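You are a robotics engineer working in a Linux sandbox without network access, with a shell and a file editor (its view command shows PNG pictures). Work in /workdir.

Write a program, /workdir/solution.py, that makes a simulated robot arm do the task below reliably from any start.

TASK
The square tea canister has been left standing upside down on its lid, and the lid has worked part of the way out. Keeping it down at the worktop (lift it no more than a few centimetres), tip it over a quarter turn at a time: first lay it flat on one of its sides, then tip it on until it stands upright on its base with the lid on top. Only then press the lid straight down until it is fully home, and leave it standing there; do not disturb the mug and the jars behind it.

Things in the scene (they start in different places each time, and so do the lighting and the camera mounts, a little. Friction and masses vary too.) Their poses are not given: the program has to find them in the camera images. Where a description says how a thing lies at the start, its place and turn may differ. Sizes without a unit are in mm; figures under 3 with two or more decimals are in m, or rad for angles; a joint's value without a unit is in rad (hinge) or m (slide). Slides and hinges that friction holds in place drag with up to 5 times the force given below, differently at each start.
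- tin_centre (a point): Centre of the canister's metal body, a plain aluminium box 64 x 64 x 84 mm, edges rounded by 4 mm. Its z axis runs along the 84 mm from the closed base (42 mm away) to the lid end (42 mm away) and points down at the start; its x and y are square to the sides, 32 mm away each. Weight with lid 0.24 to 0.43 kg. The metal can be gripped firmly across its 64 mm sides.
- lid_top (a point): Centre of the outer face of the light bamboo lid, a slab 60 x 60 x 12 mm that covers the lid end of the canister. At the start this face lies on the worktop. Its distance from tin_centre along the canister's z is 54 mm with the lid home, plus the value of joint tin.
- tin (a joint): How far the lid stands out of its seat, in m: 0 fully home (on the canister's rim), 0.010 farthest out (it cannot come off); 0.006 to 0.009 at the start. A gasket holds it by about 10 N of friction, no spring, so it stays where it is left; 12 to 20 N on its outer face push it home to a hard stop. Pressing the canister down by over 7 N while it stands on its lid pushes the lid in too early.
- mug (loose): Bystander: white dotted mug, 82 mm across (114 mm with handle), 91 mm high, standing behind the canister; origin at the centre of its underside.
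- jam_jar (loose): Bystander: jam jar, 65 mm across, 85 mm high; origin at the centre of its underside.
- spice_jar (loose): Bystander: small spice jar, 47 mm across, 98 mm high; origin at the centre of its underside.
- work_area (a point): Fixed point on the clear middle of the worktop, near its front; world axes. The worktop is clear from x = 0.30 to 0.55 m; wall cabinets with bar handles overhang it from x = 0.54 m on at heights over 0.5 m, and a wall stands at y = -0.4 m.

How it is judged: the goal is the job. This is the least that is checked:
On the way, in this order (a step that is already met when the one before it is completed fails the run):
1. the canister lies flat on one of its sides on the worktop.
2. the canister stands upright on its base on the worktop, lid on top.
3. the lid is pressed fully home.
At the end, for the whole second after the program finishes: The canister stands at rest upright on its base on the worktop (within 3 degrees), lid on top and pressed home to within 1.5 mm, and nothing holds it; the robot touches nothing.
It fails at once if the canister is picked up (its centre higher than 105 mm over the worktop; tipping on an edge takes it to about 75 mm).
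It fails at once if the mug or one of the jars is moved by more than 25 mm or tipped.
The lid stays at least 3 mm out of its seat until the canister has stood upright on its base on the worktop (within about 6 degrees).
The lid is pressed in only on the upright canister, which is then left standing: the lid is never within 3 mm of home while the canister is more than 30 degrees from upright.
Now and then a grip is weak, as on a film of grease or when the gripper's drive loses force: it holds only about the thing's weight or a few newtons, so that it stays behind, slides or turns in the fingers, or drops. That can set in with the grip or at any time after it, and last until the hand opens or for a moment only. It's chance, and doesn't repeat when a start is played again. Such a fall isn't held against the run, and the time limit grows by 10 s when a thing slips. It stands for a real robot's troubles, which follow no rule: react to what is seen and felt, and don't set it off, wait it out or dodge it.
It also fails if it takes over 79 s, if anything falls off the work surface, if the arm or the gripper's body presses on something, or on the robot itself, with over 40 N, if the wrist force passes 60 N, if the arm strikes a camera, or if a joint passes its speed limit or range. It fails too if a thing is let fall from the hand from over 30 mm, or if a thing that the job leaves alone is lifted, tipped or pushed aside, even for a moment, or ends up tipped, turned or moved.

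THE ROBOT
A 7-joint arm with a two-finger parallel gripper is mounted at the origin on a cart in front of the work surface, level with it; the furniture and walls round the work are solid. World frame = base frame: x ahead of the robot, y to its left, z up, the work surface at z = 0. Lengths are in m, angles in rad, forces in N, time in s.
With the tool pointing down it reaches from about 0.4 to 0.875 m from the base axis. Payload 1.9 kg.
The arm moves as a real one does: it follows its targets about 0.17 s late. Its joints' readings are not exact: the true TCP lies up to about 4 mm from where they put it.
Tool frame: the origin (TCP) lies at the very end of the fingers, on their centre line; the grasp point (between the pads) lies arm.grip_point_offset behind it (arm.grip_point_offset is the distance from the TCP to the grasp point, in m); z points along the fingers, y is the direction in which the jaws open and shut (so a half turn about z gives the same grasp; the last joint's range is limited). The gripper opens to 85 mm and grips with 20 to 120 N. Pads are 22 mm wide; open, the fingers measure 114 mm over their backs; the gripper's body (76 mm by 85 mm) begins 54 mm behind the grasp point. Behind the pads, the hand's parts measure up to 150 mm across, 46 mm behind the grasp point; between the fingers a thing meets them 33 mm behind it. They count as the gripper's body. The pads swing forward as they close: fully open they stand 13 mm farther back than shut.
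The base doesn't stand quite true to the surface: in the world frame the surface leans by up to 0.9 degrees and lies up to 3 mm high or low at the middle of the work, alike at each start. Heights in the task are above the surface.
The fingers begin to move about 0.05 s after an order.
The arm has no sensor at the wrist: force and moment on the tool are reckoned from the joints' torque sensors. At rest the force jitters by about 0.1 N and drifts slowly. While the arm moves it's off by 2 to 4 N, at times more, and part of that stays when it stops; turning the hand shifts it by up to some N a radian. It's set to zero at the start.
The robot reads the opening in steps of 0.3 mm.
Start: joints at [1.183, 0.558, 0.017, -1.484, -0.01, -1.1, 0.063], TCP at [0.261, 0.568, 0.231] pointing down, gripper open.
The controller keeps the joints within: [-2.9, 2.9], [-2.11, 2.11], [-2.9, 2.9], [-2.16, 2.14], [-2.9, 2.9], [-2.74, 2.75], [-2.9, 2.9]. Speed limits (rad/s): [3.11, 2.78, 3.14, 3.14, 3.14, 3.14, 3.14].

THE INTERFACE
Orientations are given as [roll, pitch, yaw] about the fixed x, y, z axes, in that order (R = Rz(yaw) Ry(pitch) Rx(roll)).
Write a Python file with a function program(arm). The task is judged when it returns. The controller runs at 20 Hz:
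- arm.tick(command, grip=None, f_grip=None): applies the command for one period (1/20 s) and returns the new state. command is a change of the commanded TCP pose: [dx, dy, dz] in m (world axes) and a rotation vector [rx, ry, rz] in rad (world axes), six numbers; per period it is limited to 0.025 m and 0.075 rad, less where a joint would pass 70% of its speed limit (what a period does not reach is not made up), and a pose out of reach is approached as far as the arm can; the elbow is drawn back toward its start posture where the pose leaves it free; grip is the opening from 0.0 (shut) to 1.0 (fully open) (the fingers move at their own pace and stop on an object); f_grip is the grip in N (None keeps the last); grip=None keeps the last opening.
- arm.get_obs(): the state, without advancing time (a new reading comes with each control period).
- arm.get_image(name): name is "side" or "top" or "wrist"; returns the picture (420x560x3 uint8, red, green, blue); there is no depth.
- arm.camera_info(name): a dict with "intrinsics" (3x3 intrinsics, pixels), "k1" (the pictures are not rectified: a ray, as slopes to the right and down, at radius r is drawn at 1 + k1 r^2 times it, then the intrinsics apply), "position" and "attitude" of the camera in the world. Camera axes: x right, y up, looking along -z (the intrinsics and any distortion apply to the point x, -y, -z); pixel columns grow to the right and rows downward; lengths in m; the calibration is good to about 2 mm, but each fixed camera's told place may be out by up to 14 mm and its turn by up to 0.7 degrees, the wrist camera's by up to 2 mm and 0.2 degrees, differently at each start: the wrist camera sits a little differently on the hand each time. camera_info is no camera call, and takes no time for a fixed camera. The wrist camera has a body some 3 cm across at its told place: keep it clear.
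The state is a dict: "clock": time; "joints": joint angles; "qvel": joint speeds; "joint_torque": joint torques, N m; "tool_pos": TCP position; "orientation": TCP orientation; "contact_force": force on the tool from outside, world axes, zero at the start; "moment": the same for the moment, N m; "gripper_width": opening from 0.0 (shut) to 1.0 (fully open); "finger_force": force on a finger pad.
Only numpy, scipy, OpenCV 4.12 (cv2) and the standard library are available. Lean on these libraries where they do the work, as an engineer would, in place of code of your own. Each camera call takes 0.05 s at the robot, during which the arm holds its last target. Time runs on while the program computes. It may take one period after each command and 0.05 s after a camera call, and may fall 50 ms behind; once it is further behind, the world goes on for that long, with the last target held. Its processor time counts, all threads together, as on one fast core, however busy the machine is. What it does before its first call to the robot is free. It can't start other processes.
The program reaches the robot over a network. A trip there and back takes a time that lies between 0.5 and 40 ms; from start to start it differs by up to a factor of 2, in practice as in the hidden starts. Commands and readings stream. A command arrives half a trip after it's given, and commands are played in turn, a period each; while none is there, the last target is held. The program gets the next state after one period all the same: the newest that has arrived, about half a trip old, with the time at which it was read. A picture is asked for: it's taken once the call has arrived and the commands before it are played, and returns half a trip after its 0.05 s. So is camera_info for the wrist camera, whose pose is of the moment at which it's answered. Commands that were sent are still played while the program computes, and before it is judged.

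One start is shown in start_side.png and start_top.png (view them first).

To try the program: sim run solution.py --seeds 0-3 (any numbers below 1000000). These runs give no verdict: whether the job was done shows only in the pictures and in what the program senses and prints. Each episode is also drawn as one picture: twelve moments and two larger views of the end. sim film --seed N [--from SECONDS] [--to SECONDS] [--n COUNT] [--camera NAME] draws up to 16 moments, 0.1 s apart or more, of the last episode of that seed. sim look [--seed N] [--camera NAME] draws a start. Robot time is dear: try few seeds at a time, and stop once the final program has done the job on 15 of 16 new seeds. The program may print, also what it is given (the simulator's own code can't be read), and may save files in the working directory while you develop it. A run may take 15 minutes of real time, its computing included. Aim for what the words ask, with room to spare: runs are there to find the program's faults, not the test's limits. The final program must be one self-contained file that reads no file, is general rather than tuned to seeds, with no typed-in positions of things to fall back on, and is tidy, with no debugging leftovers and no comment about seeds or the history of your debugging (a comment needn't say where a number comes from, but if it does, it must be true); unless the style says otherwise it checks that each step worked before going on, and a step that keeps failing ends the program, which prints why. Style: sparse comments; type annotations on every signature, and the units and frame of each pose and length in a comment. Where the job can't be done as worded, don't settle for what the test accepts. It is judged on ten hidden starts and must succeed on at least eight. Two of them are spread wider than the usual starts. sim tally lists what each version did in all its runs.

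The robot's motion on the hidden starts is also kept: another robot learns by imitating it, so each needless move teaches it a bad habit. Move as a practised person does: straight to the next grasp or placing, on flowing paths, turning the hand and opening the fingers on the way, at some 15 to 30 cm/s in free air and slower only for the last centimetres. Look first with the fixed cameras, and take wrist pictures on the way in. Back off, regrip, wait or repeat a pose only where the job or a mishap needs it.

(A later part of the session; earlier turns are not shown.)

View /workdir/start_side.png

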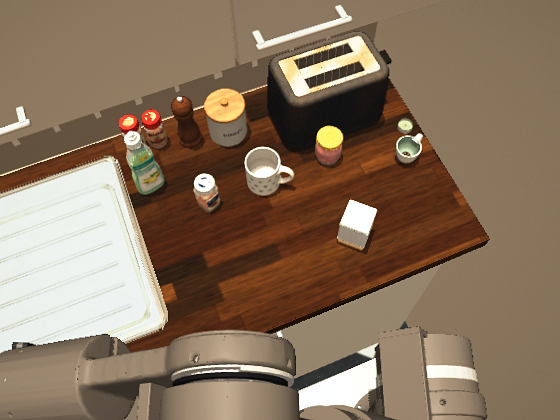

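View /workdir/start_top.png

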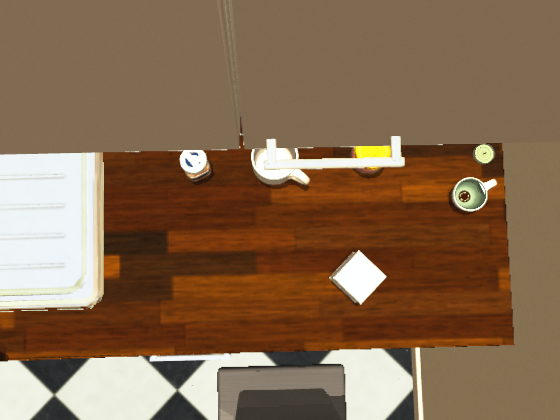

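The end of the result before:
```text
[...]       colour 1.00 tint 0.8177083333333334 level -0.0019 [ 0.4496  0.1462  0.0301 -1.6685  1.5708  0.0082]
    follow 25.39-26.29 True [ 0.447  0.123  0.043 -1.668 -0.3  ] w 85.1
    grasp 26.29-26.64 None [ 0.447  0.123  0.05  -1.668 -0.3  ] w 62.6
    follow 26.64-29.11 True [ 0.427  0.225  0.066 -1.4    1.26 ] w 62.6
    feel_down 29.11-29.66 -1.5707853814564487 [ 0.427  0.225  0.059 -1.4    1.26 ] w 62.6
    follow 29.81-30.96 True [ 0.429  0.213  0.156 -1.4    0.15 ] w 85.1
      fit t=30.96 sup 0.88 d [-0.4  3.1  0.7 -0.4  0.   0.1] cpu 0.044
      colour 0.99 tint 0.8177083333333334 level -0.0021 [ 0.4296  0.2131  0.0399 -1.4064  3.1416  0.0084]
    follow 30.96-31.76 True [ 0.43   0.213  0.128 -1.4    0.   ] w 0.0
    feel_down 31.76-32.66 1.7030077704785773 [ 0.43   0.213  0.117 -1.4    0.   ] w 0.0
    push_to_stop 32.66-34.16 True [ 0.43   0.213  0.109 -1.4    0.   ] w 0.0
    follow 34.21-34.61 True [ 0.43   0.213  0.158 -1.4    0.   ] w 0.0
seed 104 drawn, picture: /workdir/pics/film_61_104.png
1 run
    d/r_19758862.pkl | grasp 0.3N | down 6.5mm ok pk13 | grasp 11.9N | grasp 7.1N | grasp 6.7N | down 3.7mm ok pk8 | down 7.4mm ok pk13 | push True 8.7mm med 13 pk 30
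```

```bash
cd /workdir; python3 - <<'E'
import pickle,glob,numpy as np
M={}
for f in glob.glob('d/r_19[45]*')+glob.glob('d/r_1939*'):
    L,F,EV=pickle.load(open(f,'rb'));T=np.array([l[0]['clock'] for l in L]);Fo=np.array([l[0]['contact_force'] for l in L])
    for i,e in enumerate(EV):
        if e[0]=='follow':
            k=np.where((T>=e[1])&(T<=e[2]))[0];M.setdefault(i,[]).append(max(np.linalg.norm(Fo[j]-np.median(Fo[max(k[0],j-10):j],0)) for j in k[1:]))
for i in M:print(i,np.round(M[i],1))
E
cat -n solution.py
```

```text
0 [3.  3.5 2.7 3.5 3.  2.7 2.6 2.5 2.6 4.2 4.4 3.1]
1 [2.7 2.8 1.7 3.3 2.5 3.1 3.4 2.7 2.2 2.6 2.3 3.7]
3 [2.8 2.3 2.7 3.  3.4 3.1 3.3 2.7 2.7 2.8 3.7 2.4]
5 [3.1 2.8 2.8 2.7 3.  3.1 3.9 3.5 2.5 3.4 3.1 2.8]
6 [2.9 2.2 2.2 2.2 2.5 2.5 4.8 2.2 2.9 3.2 2.9 3.1]
8 [2.7 2.2 2.5 3.8 2.6 3.  2.9 2.4 2.3 2.8 2.  2.2]
10 [3.2 3.7 2.9 5.1 3.4 3.3 3.  2.8 2.2 3.3 4.1 2.8]
11 [1.9 1.8 2.4 2.8 1.6 1.6 2.3 2.6 2.7 2.8 3.6 2.3]
14 [30.5 31.6 31.2 28.5 27.4 33.  27.8 32.6 33.5 26.7 27.6 29.7]
     1	"""Tip the upside-down tea canister upright in two quarter turns, then press its lid home.
     2	
     3	Lengths are in m, angles in rad, forces in N, times in s; the frame is the world's unless stated.
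     4	
     5	Hand and canister always keep their y axis level, so a pose is (x, y, z, heading, pitch) with
     6	R = Rz(heading) Rx(pi) Ry(pitch).
     7	  hand:  the grasp point. Pitch 0 points down; positive pitch points the fingers along the heading.
     8	  tin:   the centre of the metal body. Pitch 0 stands on the lid, pi/2 lies with the lid along the
     9	         heading, pi stands upright. A sixth number is how far the lid stands out.
    10	"""
    11	from __future__ import annotations
    12	
    13	import itertools
    14	from dataclasses import dataclass
    15	from typing import Any, Callable, Iterator
    16	
    17	import cv2
    18	import numpy as np
    19	from scipy.interpolate import BPoly, make_interp_spline
    20	from scipy.ndimage import distance_transform_edt, map_coordinates
    21	from scipy.spatial.transform import Rotation
    22	from scipy.stats import qmc
    23	
    24	Array = np.ndarray
    25	
    26	DT = 0.05
    27	QUARTER = np.pi / 2
    28	INVERTED, LYING, UPRIGHT = 0, 1, 2  # quarter turns of pitch
    29	
    30	# Canister, in m, in its own frame.
    31	BODY = np.array([0.032, 0.032, 0.042])  # half sizes
    32	LID = np.array([0.030, 0.030, 0.006])  # half sizes
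    33	EDGE_RADIUS = 0.004
    34	USUAL_GAP = 0.0075
    35	
    36	# Arm: each joint's axis, and the offset (m) to the next joint, in the link's frame.
    37	JOINT_AXES = np.array([[0, 0, 1], [0, 1, 0], [0, 0, 1], [0, -1, 0], [0, 0, 1], [0, -1, 0], [0, 0, 1.0]])
    38	LINKS = np.array([[0, 0.09, 0.3014], [0, 0, 0.5098], [0, -0.0698, 0], [0, 0, 0.3957],
    39	                  [0, -0.054, 0], [0, 0, 0.3037], [0, 0, 0]])  # ends at the grasp point
    40	JOINT_RANGE = np.array([2.9, 2.11, 2.9, 2.16, 2.9, 2.74, 2.9])
    41	JOINT_MARGIN = np.array([0.2, 0.2, 0.2, 0.04, 0.2, 0.2, 0.2])
    42	
    43	# Bounding balls (x, y, z, radius) in m: about the grasp point in the tool frame, about the wrist
    44	# centre in the forearm's frame, and about the canister's centre in its frame.
    45	HAND_BALLS = np.array(
    46	    [[0, side * y, z, r] for side in (-1, 1)
    47	     for y, z, r in ((0.047, -0.004, 0.014), (0.047, -0.024, 0.014), (0.055, -0.046, 0.021), (0.042, -0.072, 0.026))]
    48	    + [[0, 0, -0.09, 0.047], [0, 0, -0.14, 0.045], [0, 0, -0.22, 0.042], [0.073, -0.018, -0.124, 0.023]])
    49	ARM_BALLS = np.array([[0, 0, 0, 0.054], [0, 0.05, 0, 0.054], [0, 0.105, 0, 0.056], [0, 0.054, -0.13, 0.054],
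    50	                      [0, 0.054, -0.21, 0.056], [0, 0.054, -0.29, 0.058], [0, 0.054, -0.396, 0.085]])
    51	TIN_BALLS = np.array([[x, y, z, 0.019] for x in (-0.016, 0.016) for y in (-0.016, 0.016) for z in (-0.027, 0.01, 0.048)])
    52	
    53	# Fixed furniture as boxes (lowest corner, highest corner), in m.
    54	FURNITURE = np.array([[[0.568, -2, 0.495], [2, 2, 2]],  # wall cabinets
    55	                      [[0.54, -0.13, 0.525], [2, 0.085, 0.6]],  # their handles
    56	                      [[0.54, 0.40, 0.525], [2, 2, 0.6]],
    57	                      [[-2, -2, -2], [2, -0.4, 2]],  # side wall
    58	                      [[0.66, -2, 0], [2, 2, 0.23]],  # appliances along the back
    59	                      [[0.375, 0.33, 0], [2, 2, 0.025]]])  # drain board
    60	CLEAR_X = (0.30, 0.55)  # the clear strip of the worktop, m
    61	CLUTTER_HEIGHT = 0.10  # m, no less than the mug and jars
    62	
    63	# Places (x, y in m, heading) on the clear strip where the arm has room to work on the canister.
    64	ROOMY = np.array([[0.44, 0.03, -1.65], [0.44, 0.09, -1.57], [0.44, 0.15, -1.5], [0.43, 0.21, -1.4],
    65	                  [0.465, 0.17, 1.8], [0.45, 0.23, 1.9]])
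    66	
    67	GRIP_DEPTH = 0.028  # m of canister behind the grasp point, along the fingers
    68	FIRST_SQUEEZE, FULL_SQUEEZE = 40.0, 80.0
    69	STANDOFFS = (0.075, 0.055)  # m from the look pose to the grasp along the fingers; the second for tight places
    70	GRASP_LIFT = 0.007  # m that the hand rises as the fingers shut
    71	TIP_LIFT = 0.006  # m under the canister's lowest edge while it turns
    72	LANDING_LIFT = 0.003  # m under the canister where the turn ends
    73	CREEP = 0.0006  # m per period while feeling for contact
    74	PRESS_LIMIT = 51.0
    75	JOINT_SPEED = 1.95  # rad/s
    76	GLANCE_RHYTHM = np.array([1.35, 0.95, 0.7, 0.7, 0.95, 1.35])  # longer steps make up for the pause of a picture
    77	STEPS = {INVERTED: ("laying the canister on its side", 5), LYING: ("standing the canister up", 5),
    78	         UPRIGHT: ("pressing the lid home", 3)}  # and how many tries each gets
    79	GOOD_SUPPORT = 0.6  # share of the outline that a trusted fit finds
    80	RESTING_SIGMA = np.array([0.02, 0.02, 0.003, 0.2, 1e-4, 0.001])  # how far a fit may move each number of a pose
    81	HELD_SIGMA = np.array([0.005, 0.005, 0.005, 0.02, 0.15, 1e-4])
    82	WORST_HAZARD = 0.02  # m that a plan may cut into the margins of safety
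    83	
    84	
    85	class JobFailed(Exception):
    86	    """A step keeps failing, or cannot be done safely."""
    87	
    88	
    89	# ---------------------------------------------------------------- geometry
    90	
    91	def frame(pose: Array) -> Array:
    92	    """Rotation matrices (..., 3, 3) of poses (..., 5 or 6)."""
    93	    ch, sh, cp, sp = np.cos(pose[..., 3]), np.sin(pose[..., 3]), np.cos(pose[..., 4]), np.sin(pose[..., 4])
    94	    rows = [ch * cp, sh, ch * sp, sh * cp, -ch, sh * sp, sp, 0 * sp, -cp]
    95	    return np.stack(rows, -1).reshape(*pose.shape[:-1], 3, 3)
    96	
    97	
    98	def place(pose: Array, points: Array) -> Array:
    99	    """World positions (..., n, 3) of points (n, 3) given in the frames of the poses, m."""
   100	    return pose[..., None, :3] + points @ frame(pose).swapaxes(-1, -2)
   101	
   102	
   103	def wrap(angle: Array | float) -> Array | float:
   104	    return (angle + np.pi) % (2 * np.pi) - np.pi
   105	
   106	
   107	def ease(s: Array | float) -> Array:
   108	    s = np.clip(s, 0, 1)
   109	    return s * s * (3 - 2 * s)
   110	
   111	
   112	def backed(hand: Array, distance: float) -> Array:
   113	    """The hand pose drawn back along the fingers by a distance in m."""
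   114	    return np.r_[hand[:3] - distance * frame(hand)[:, 2], hand[3:]]
   115	
   116	
   117	def raised(pose: Array, height: float) -> Array:
   118	    """The pose moved up by a height in m."""
   119	    return np.r_[pose[:2], pose[2] + height, pose[3:]]
   120	
   121	
   122	def extent(dx: Array | float, dz: Array | float, gap: float) -> Array:
   123	    """How far (m) the canister reaches from its centre along the unit vector (dx, 0, dz) of its frame."""
   124	    body = (BODY[0] - EDGE_RADIUS) * abs(dx) + (BODY[2] - EDGE_RADIUS) * abs(dz) + EDGE_RADIUS
   125	    return np.maximum(body, LID[0] * abs(dx) + (BODY[2] + 2 * LID[2] + gap) * dz)
   126	
   127	
   128	def rest_height(pitch: Array | float, gap: float) -> Array:
   129	    """Height (m) of the canister's centre over its lowest point."""
   130	    return extent(np.sin(pitch), np.cos(pitch), gap)
   131	
   132	
   133	def underside(tin: Array) -> float:
   134	    """World z (m) of the canister's lowest point."""
   135	    return float(tin[2] - rest_height(tin[4], tin[5]))
   136	
   137	
   138	def posture(tin: Array) -> int:
   139	    return round(tin[4] / QUARTER)
   140	
   141	
   142	def resting(x: float, y: float, level: float, heading: float, turns: int, gap: float) -> Array:
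   143	    """Pose of the canister on a worktop at world z = level (m)."""
   144	    return np.array([x, y, level + rest_height(turns * QUARTER, gap), heading, turns * QUARTER, gap])
   145	
   146	
   147	@dataclass
   148	class Grip:
   149	    point: Array  # the grasp point in the canister's frame, m
   150	    pitch: float  # the hand's pitch less the canister's
   151	
   152	    @staticmethod
   153	    def between(hand: Array, tin: Array) -> Grip:
   154	        return Grip((hand[:3] - tin[:3]) @ frame(tin), hand[4] - tin[4])
   155	
   156	    @staticmethod
   157	    def over_edge(tin: Array, lean: float) -> Grip:
   158	        """The deepest hold on the metal under the upper edge on the heading's side."""
   159	        pitch = -lean - tin[4]
   160	        back = -np.array([np.sin(pitch), 0, np.cos(pitch)])
   161	        corner = np.sign(back) * BODY
   162	        inset = (GRIP_DEPTH + corner @ back - extent(back[0], back[2], tin[5])) / np.abs(back).sum()
   163	        return Grip(corner - inset * np.sign(back), pitch)
   164	
   165	    def hand(self, tin: Array) -> Array:
   166	        return np.concatenate([tin[..., :3] + frame(tin) @ self.point, tin[..., 3:5] + [0, self.pitch]], -1)
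   167	
   168	    def tin(self, hand: Array, gap: float) -> Array:
   169	        tin = np.r_[hand[:4], hand[4] - self.pitch, gap]
   170	        tin[:3] -= frame(tin) @ self.point
   171	        return tin
   172	
   173	
   174	# ---------------------------------------------------------------- paths
   175	
   176	def tipping_edge(turns: int, gap: float) -> Array:
   177	    """Middle of the edge that the canister tips over from this posture, in its frame, m."""
   178	    if turns == INVERTED:
   179	        return np.array([-LID[0], 0, BODY[2] + 2 * LID[2] + gap])
   180	    return np.array([-BODY[0], 0, -BODY[2]])
   181	
   182	
   183	def tipped(tin: Array, edge: Array, turns: int, level: float) -> Array:
   184	    """Where the canister comes to rest if the edge (its frame, m) stays in place."""
   185	    end = resting(tin[0], tin[1], level, tin[3], turns, tin[5])
   186	    end[:2] += ((frame(tin) - frame(end)) @ edge)[:2]
   187	    return end
   188	
   189	
   190	def roll_path(start: Array, end: Array, edge: Array, lift: float, haste: float, count: int) -> Array:
   191	    """Canister poses that turn it about the edge (its frame, m), kept a lift (m) over the worktop.
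   192	
   193	    With a haste above 1 the edge makes most of its way across the worktop early in the turn.
   194	    """
   195	    s = np.linspace(0, 1, count)
   196	    path = np.linspace(start, end, count)
   197	    way = 1 - (1 - s) ** haste
   198	    path[:, 3] = start[3] + way * (end[3] - start[3])
   199	    reach = (frame(path) @ edge)[:, :2]
   200	    first, last = start[:2] + reach[0], end[:2] + reach[-1]
   201	    path[:, :2] = first + way[:, None] * (last - first) - reach
   202	    level = underside(end)
   203	    air = np.interp(s, [0, 0.1, 0.8, 1], [underside(start) - level, lift, lift, min(lift, LANDING_LIFT)])
   204	    path[:, 2] = level + air + rest_height(path[:, 4], start[5])
   205	    return path
   206	
   207	
   208	def transit_path(start: Array, goal: Array, astride: bool, count: int) -> Array:
   209	    """Hand poses through free air.
   210	
   211	    Fingers astride the canister are drawn off it before they swing. Otherwise the hand sinks and leans
   212	    before it reaches forward, which takes the wrist in under the cabinets.
   213	    """
   214	    s = np.linspace(0, 1, count)
   215	    way = goal - start
   216	    if astride:
   217	        retreat = np.interp(abs(way[3]), [0.15, 0.6], [0.04, 0.08])
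   218	        handles = backed(start, retreat)[:3], goal[:3] - way[:3] * [0.25, 0.25, 0] + [0, 0, 0.015]
   219	        heading, pitch = ease((s - 0.3) / 0.7), (s + ease(s)) / 2
   220	    else:
   221	        handles = start[:3] + way[:3] * [0.25, 0.33, 0.5], goal[:3] - way[:3] * [0.4, 0.3, 0.1]
   222	        heading, pitch = s, s * (3 - s) / 2
   223	    points = BPoly(np.array([start[:3], *handles, goal[:3]])[:, None], [0, 1])(s)
   224	    return np.c_[points, start[3] + heading * way[3], start[4] + pitch * way[4]]
   225	
   226	
   227	def entry_path(start: Array, goal: Array, count: int) -> Array:
   228	    """Hand poses that line up with the goal first and come in along its fingers."""
   229	    s = np.linspace(0, 1, count)[:, None]
   230	    along = np.r_[frame(goal)[:, 2], 0, 0]
   231	    ahead = along * ((goal - start) @ along)
   232	    return start + s * ahead + ease(s / 0.55) * (goal - start - ahead)
   233	
   234	
   235	# ---------------------------------------------------------------- arm model and planning
   236	
   237	def kinematics(joints: Array) -> tuple[Array, Array, Array]:
   238	    """Joint origins and grasp point (n, 8, 3) in m, link frames (n, 7, 3, 3) and Jacobians (n, 6, 7)."""
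   239	    turns = Rotation.from_rotvec((joints[..., None] * JOINT_AXES).reshape(-1, 3)).as_matrix()
   240	    frames = np.stack(list(itertools.accumulate(turns.reshape(-1, 7, 3, 3).swapaxes(0, 1), np.matmul)), 1)
   241	    origins = np.zeros((len(joints), 8, 3))
   242	    origins[:, 1:] = np.cumsum((frames @ LINKS[..., None])[..., 0], 1)
   243	    axes = (frames @ JOINT_AXES[..., None])[..., 0]
   244	    jacobian = np.concatenate([np.cross(axes, origins[:, 7:] - origins[:, :7]), axes], -1)
   245	    return origins, frames, jacobian.swapaxes(1, 2)
   246	
   247	
   248	def step_times(hands: Array) -> Array:
   249	    """Rough times (s) of the steps of hand paths (n, k, 5)."""
   250	    return np.linalg.norm(np.diff(hands, axis=1) / [0.22, 0.22, 0.22, 1.1, 0.9], axis=-1)
   251	
   252	
   253	def track(joints: Array, paths: Array) -> tuple[Array, Array]:
   254	    """Least-motion joints (n, k, 7) along hand paths (n, k, 5), and the centres of ARM_BALLS (m)."""
   255	    q = np.tile(joints, (len(paths), 1))
   256	    states, balls = [], []
   257	    for goal, seconds in zip(paths.swapaxes(0, 1), np.c_[np.zeros(len(paths)), step_times(paths)].T):
   258	        freedom = np.clip((JOINT_RANGE[3] - abs(q[:, 3]) - 0.15) / 0.2, 0, 1)
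   259	        q = q - np.outer(0.9 * seconds * freedom * q[:, 2], np.eye(7)[2])  # the controller draws the elbow back
   260	        origins, frames, jacobian = kinematics(q)
   261	        for _ in range(2):
   262	            turn = np.cross(frames[:, 6] * [-1, -1, 1], frame(goal), axis=1).sum(2) / 2
   263	            error = np.c_[goal[:, :3] - origins[:, 7], turn][..., None]
   264	            inverse = jacobian.swapaxes(1, 2)
   265	            q = q + (inverse @ np.linalg.solve(jacobian @ inverse + 1e-4 * np.eye(6), error))[..., 0]
   266	            origins, frames, jacobian = kinematics(q)
   267	        states.append(q)
   268	        balls.append(origins[:, 5, None] + ARM_BALLS[:, :3] @ frames[:, 4].swapaxes(1, 2))
< truncated lines 278-695 >
...  686	        """Call off the motion that is still under way, and give way by the offset (m) from the measured pose."""
   687	        change = self.hand() + np.r_[offset, 0, 0] - self.target
   688	        limits = np.array([0.014, 0.014, 0.014, 0.03, 0.05])
   689	        self.step(self.target + np.clip(change, -limits, limits))
   690	
   691	    def grasp(self) -> None:
   692	        """Shut the fingers softly while rising, so that the pads' forward swing does not wedge the thing down."""
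   693	        start = self.target
   694	        self.squeeze = FIRST_SQUEEZE
   695	        for share in (0.1, 0.3, 0.55, 0.8, 0.95, 1.0):
   696	            self.step(raised(start, share * GRASP_LIFT), 0.0)
   697	        self.squeeze = FULL_SQUEEZE
   698	        self.hold(DT)
   699	
   700	    def resync(self) -> None:
   701	        """At rest: take up the measured pose if the controller has dropped part of a command."""
   702	        error = self.hand() - self.target
   703	        if np.linalg.norm(error[:3]) > 0.006 or np.abs(error[3:]).max() > 0.03:
   704	            self.target = self.hand()
   705	            self.sent = self.state["tool_pos"], Rotation.from_euler("xyz", self.state["orientation"])
   706	
   707	    def feel_down(self, depth: float) -> float | None:
   708	        """Creep down by at most the depth (m) until something pushes back; returns the z force before that."""
   709	        readings = [self.force[2]]
   710	        for _ in range(round(depth / CREEP)):
   711	            self.step(raised(self.target, -CREEP))
   712	            free = np.median(readings[-10:])
   713	            if self.force[2] - free > 4.5:
   714	                return float(free)
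   715	            readings.append(self.force[2])
   716	        return None
   717	
   718	    def push_to_stop(self, free: float) -> bool:
   719	        """Push down what the fingers touch until it has slid some way and meets a hard stop.
   720	
   721	        free is the z force (N) read in free air. The push slows as the force nears its limit.
   722	        """
   723	        heights, drags = [self.hand()[2]], []
   724	        self.step(raised(self.target, 0.0006))
   725	        for _ in range(round(12 / DT)):
   726	            heights.append(self.hand()[2])
   727	            force = np.hypot(self.force[2] - free, np.linalg.norm(self.force[:2]))
   728	            travel = heights[0] - heights[-1]
   729	            if travel > 0.002 and len(drags) > 3 and force > min(np.median(drags) + 8, PRESS_LIMIT):
   730	                return True
   731	            if force > PRESS_LIMIT + 1 or travel > 0.014:
   732	                break
   733	            if travel > 0.0008:
   734	                drags.append(force)
   735	            self.step(raised(self.target, -np.interp(force, [20, 45], [0.0003, 0.00007])))
   736	        return False
   737	
   738	    def fixed_view(self, name: str) -> View:
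   739	        info = self.arm.camera_info(name)
   740	        return View(self.arm.get_image(name), info, info["position"], attitude(info))
   741	
   742	    def wrist_view(self) -> View:
   743	        """A wrist picture, placed in the world midway between the camera's poses before and after it."""
   744	        before, image, after = self.arm.camera_info("wrist"), self.arm.get_image("wrist"), self.arm.camera_info("wrist")
   745	        rotation = Rotation.from_euler("xyz", [before["attitude"], after["attitude"]]).mean().as_matrix()
   746	        return self.masked(image, (before["position"] + after["position"]) / 2, rotation)
   747	
   748	    def in_hand_view(self) -> View:
   749	        """A wrist picture, true to the last measured hand pose."""
   750	        hand = self.hand()
   751	        return self.masked(self.arm.get_image("wrist"), hand[:3] + frame(hand) @ self.mount[0], frame(hand) @ self.mount[1])
   752	
   753	    def masked(self, image: Array, position: Array, rotation: Array) -> View:
   754	        view = View(image, self.wrist, position, rotation)
   755	        view.mask_fingers(self.opening)
   756	        return view
   757	
   758	
   759	def attitude(info: dict) -> Array:
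   760	    return Rotation.from_euler("xyz", info["attitude"]).as_matrix()
   761	
   762	
   763	# ---------------------------------------------------------------- the job
   764	
   765	class Job:
   766	    """Keeps the best knowledge of the canister's pose and does whatever that pose calls for next."""
   767	
   768	    def __init__(self, arm: Any) -> None:
   769	        self.robot = Robot(arm)
   770	        views = [self.robot.fixed_view("top"), self.robot.fixed_view("side")]
   771	        sightings = find_at_start(*views)
   772	        self.tin = np.mean(sightings, 0)
   773	        self.clutter = map_clutter(views, sightings, self.tin)
   774	        self.astride = False  # whether the fingers stand on both sides of the canister
   775	        self.metal_tint: float | None = None  # blue over red, from the first wrist picture
   776	
   777	    def run(self) -> None:
   778	        tries = dict.fromkeys(STEPS, 0)
   779	        while True:
   780	            turns = posture(self.tin)
   781	            name, limit = STEPS[turns]
   782	            tries[turns] += 1
   783	            if tries[turns] > limit:
   784	                raise JobFailed(f"{name} failed {limit} times")
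   785	            if turns != UPRIGHT:
   786	                self.tip()
   787	            elif self.press():
   788	                return
   789	
   790	    def travel(self, hand: Array) -> None:
   791	        """Move through free air to the hand pose, with the fingers open."""
   792	        if not self.robot.follow(transit_path(self.robot.target, hand, self.astride, 20), grip=1.0, bump=20.0):
   793	            raise JobFailed("the arm met something in free air")
   794	        self.astride = False
   795	
   796	    def go_and_look(self, look: Array, expected: Array) -> bool:
   797	        """Travel to the hand pose and find the canister from it; True if it is about as expected."""
   798	        self.travel(look)
   799	        view = self.robot.wrist_view()
   800	        first = self.metal_tint is None
   801	        spread = np.array([0.03, 0.03, 0, 0.06, 0, 0] if first else [0.012, 0.012, 0, 0.1, 0, 0])
   802	        self.tin, support = view.find(expected, spread, RESTING_SIGMA, 256 if first else 64, 2)
   803	        if first and support > GOOD_SUPPORT:
   804	            self.metal_tint = float(np.median(view.colours(self.tin)[0]))
   805	            self.clutter.corner = self.clutter.corner + (self.tin - expected)[:2]
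   806	        if support > GOOD_SUPPORT and self.colour_match(view, self.tin) > 0.55:
   807	            return True
   808	        self.tin = self.search(view, expected)
   809	        return False
   810	
   811	    def colour_match(self, view: View, tin: Array) -> float:
   812	        """How well (0 to 1) the body looks like metal and the lid does not."""
   813	        metal, lid = view.colours(tin)
   814	        border = 0.8 * (self.metal_tint or 0.88)
   815	        return min([np.mean(fits) for fits in (metal > border, lid < border) if len(fits) > 2500], default=0.0)
   816	
   817	    def search(self, view: View, near: Array) -> Array:
   818	        """Find the canister in any posture, if need be from higher up."""
   819	        for again in (False, True):
   820	            if again:
   821	                overview = np.r_[min(near[0], 0.43), near[1], 0.21, self.robot.target[3], 0.1]
   822	                self.travel(overview)
   823	                view = self.robot.wrist_view()
   824	            fits = []
   825	            for turns, symmetry in ((INVERTED, 4), (LYING, 1), (UPRIGHT, 4)):
   826	                guess = resting(near[0], near[1], underside(near), near[3], turns, near[5])
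   827	                spread = np.array([0.08, 0.08, 0, np.pi / symmetry, 0, 0])
   828	                for start in view.shortlist(guess + SCATTER[:len(SCATTER) // symmetry] * spread, 12 // symmetry):
   829	                    tin, support = view.refine(view.refine(start, start, RESTING_SIGMA)[0], start, RESTING_SIGMA)
   830	                    fits.append((support * self.colour_match(view, tin), tin))
   831	            score, tin = max(fits, key=lambda fit: fit[0])
   832	            if score > 0.5:
   833	                return tin
   834	        raise JobFailed("the wrist camera does not show the canister")
   835	
   836	    def tip(self) -> None:
   837	        """One try at a quarter turn."""
   838	        robot = self.robot
   839	        tip = plan_tip(self.tin, robot.target, robot.state["joints"], self.astride, self.clutter)
   840	        if not self.go_and_look(tip.look, tip.start):
   841	            return
   842	        tip.start = self.tin
   843	        level, turns = underside(self.tin), posture(self.tin)
   844	        self.astride = True
   845	        if not robot.follow(entry_path(robot.target, tip.grip.hand(tip.start), 12), 0.15, bump=9.0):
   846	            print("The hand met something on its way in.")
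   847	            return
   848	
   849	        robot.grasp()
   850	        grip = self.seen_in_hand(tip.grip, 2.0)
   851	        if grip is not None:
   852	            level = underside(grip.tin(robot.hand(), self.tin[5])) - 0.001  # it has only just left the worktop
   853	            tip.start = grip.tin(robot.target, self.tin[5])
   854	            tip.end = resting(tip.end[0], tip.end[1], level, tip.end[3], turns + 1, self.tin[5])
   855	        if grip is None or not self.turn(tip, grip):
   856	            print("The canister slipped or struck something; setting it down to grasp it anew.")
   857	            self.lay_down(tip, grip or tip.grip, level)
   858	        turns = int(np.clip(posture(self.tin), INVERTED, UPRIGHT))
   859	        self.tin = resting(self.tin[0], self.tin[1], level, self.tin[3], turns, self.tin[5])
   860	        robot.hold(2 * DT, 1.0)
   861	
   862	    def turn(self, tip: Tip, grip: Grip) -> bool:
   863	        """Turn the held canister over its edge and set it down; False if it did not stay fast in the fingers."""
   864	        robot = self.robot
   865	
   866	        def fast() -> bool:
   867	            return self.seen_in_hand(grip, 1.0) is not None
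   868	
   869	        if not robot.follow(grip.hand(tip.tins(24)), 0.22, 1.0, bump=9.0, glance=fast):
   870	            return False
   871	        if robot.feel_down(0.016) is None:
   872	            return False
   873	        robot.step(raised(robot.target, 0.002))
   874	        self.tin = grip.tin(robot.hand(), self.tin[5])
   875	        return True
   876	
   877	    def gripping(self) -> bool:
   878	        return abs(self.robot.opening - 2 * BODY[0]) < 0.005
   879	
   880	    def seen_in_hand(self, grip: Grip, leeway: float) -> Grip | None:
   881	        """The hold as a wrist picture shows it, or None if it is off by more than leeway times a slip."""
   882	        robot = self.robot
   883	        hand = robot.hand()
   884	        expected = grip.tin(hand, self.tin[5])
   885	        tin, support = robot.in_hand_view().refine(expected, expected, HELD_SIGMA)
   886	        moved = max(abs(tin[4] - expected[4]) / 0.07, np.linalg.norm(tin[:3] - expected[:3]) / 0.005)
   887	        held = self.gripping() and support > 0.35 and moved < leeway
   888	        return Grip.between(hand, tin) if held else None
   889	
   890	    def find_slipped(self, expected: Array, turns: int, level: float) -> Array | None:
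   891	        """The canister's pose between the fingers, or fallen flat on a worktop at world z = level (m)."""
   892	        view = self.robot.in_hand_view()
   893	        tin, _ = view.find(expected, np.array([0.03, 0.03, 0.025, 0, 0.9, 0]), HELD_SIGMA, 2048, 5)
   894	        fits = [view.refine(tin, tin, HELD_SIGMA)]
   895	        for face in (turns, turns + 1):
   896	            guess = tipped(expected, tipping_edge(turns, tin[5]), face, level)
   897	            flat, support = view.find(guess, np.array([0.045, 0.045, 0, 0.2, 0, 0]), RESTING_SIGMA, 512, 2)
   898	            fits.append((flat, support + 0.02))
   899	        tin, support = max(fits, key=lambda fit: fit[1])
   900	        return tin if support > 0.45 else None
   901	
   902	    def lay_down(self, tip: Tip, grip: Grip, level: float) -> None:
   903	        """Roll a slipping canister on its edge onto the nearer face; level is the worktop's z (m)."""
   904	        robot, turns = self.robot, posture(tip.start)
   905	        edge = tipping_edge(turns, self.tin[5])
   906	        for _ in range(3):
   907	            robot.hold(4 * DT)
   908	            robot.resync()
   909	            hand = robot.hand()
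   910	            self.tin = grip.tin(hand, self.tin[5])
   911	            tin = self.find_slipped(self.tin, turns, level)
   912	            if tin is None:
   913	                return
   914	            self.tin, grip = tin, Grip.between(hand, tin)
   915	            if not self.gripping():
   916	                return
   917	            if abs(tin[4] - posture(tin) * QUARTER) < 0.08 and underside(tin) < level + 0.006:
   918	                if underside(tin) > level + 0.002:
   919	                    robot.feel_down(0.007)
   920	                return
   921	            ends = tipped(tin, edge, turns, level), tipped(tin, edge, turns + 1, level), tip.end
   922	            tins = np.array([roll_path(tin, end, edge, 0.003, 1.0, 12) for end in ends])
   923	            hands = grip.hand(tins)
   924	            hazards = hazard(robot.state["joints"], hands, self.clutter).max(1) + tin_hazard(tins, self.clutter)
   925	            best = np.argmin(step_times(hands).sum(1) + [0.8, 0, 0.4] + 200 * hazards)
   926	            robot.follow(hands[best], 0.08, 0.6, bump=7.0)
   927	
   928	    def press(self) -> bool:
   929	        """One try at pressing the lid home; True once it is."""
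   930	        robot = self.robot
   931	        heading = plan_press(self.tin, robot.target, robot.state["joints"], self.astride, self.clutter)
   932	        if not self.go_and_look(press_poses(self.tin, heading)[0], self.tin):
   933	            return False
   934	        above = press_poses(self.tin, heading)[1]
   935	        robot.follow(entry_path(robot.target, above, 10), 0.08, grip=0.0)
   936	        free = robot.feel_down(0.018)
   937	        home = free is not None and robot.push_to_stop(free)
   938	        robot.step(raised(robot.target, 0.004))
   939	        robot.follow(np.linspace(robot.target, raised(above, 0.03), 6), 0.2, bump=np.inf)
   940	        if not home:
   941	            print("The lid did not go home.")
   942	        return home
   943	
   944	
   945	def program(arm: Any) -> None:
   946	    try:
   947	        Job(arm).run()
   948	    except JobFailed as reason:
   949	        print(f"Stopped: {reason}.")
```

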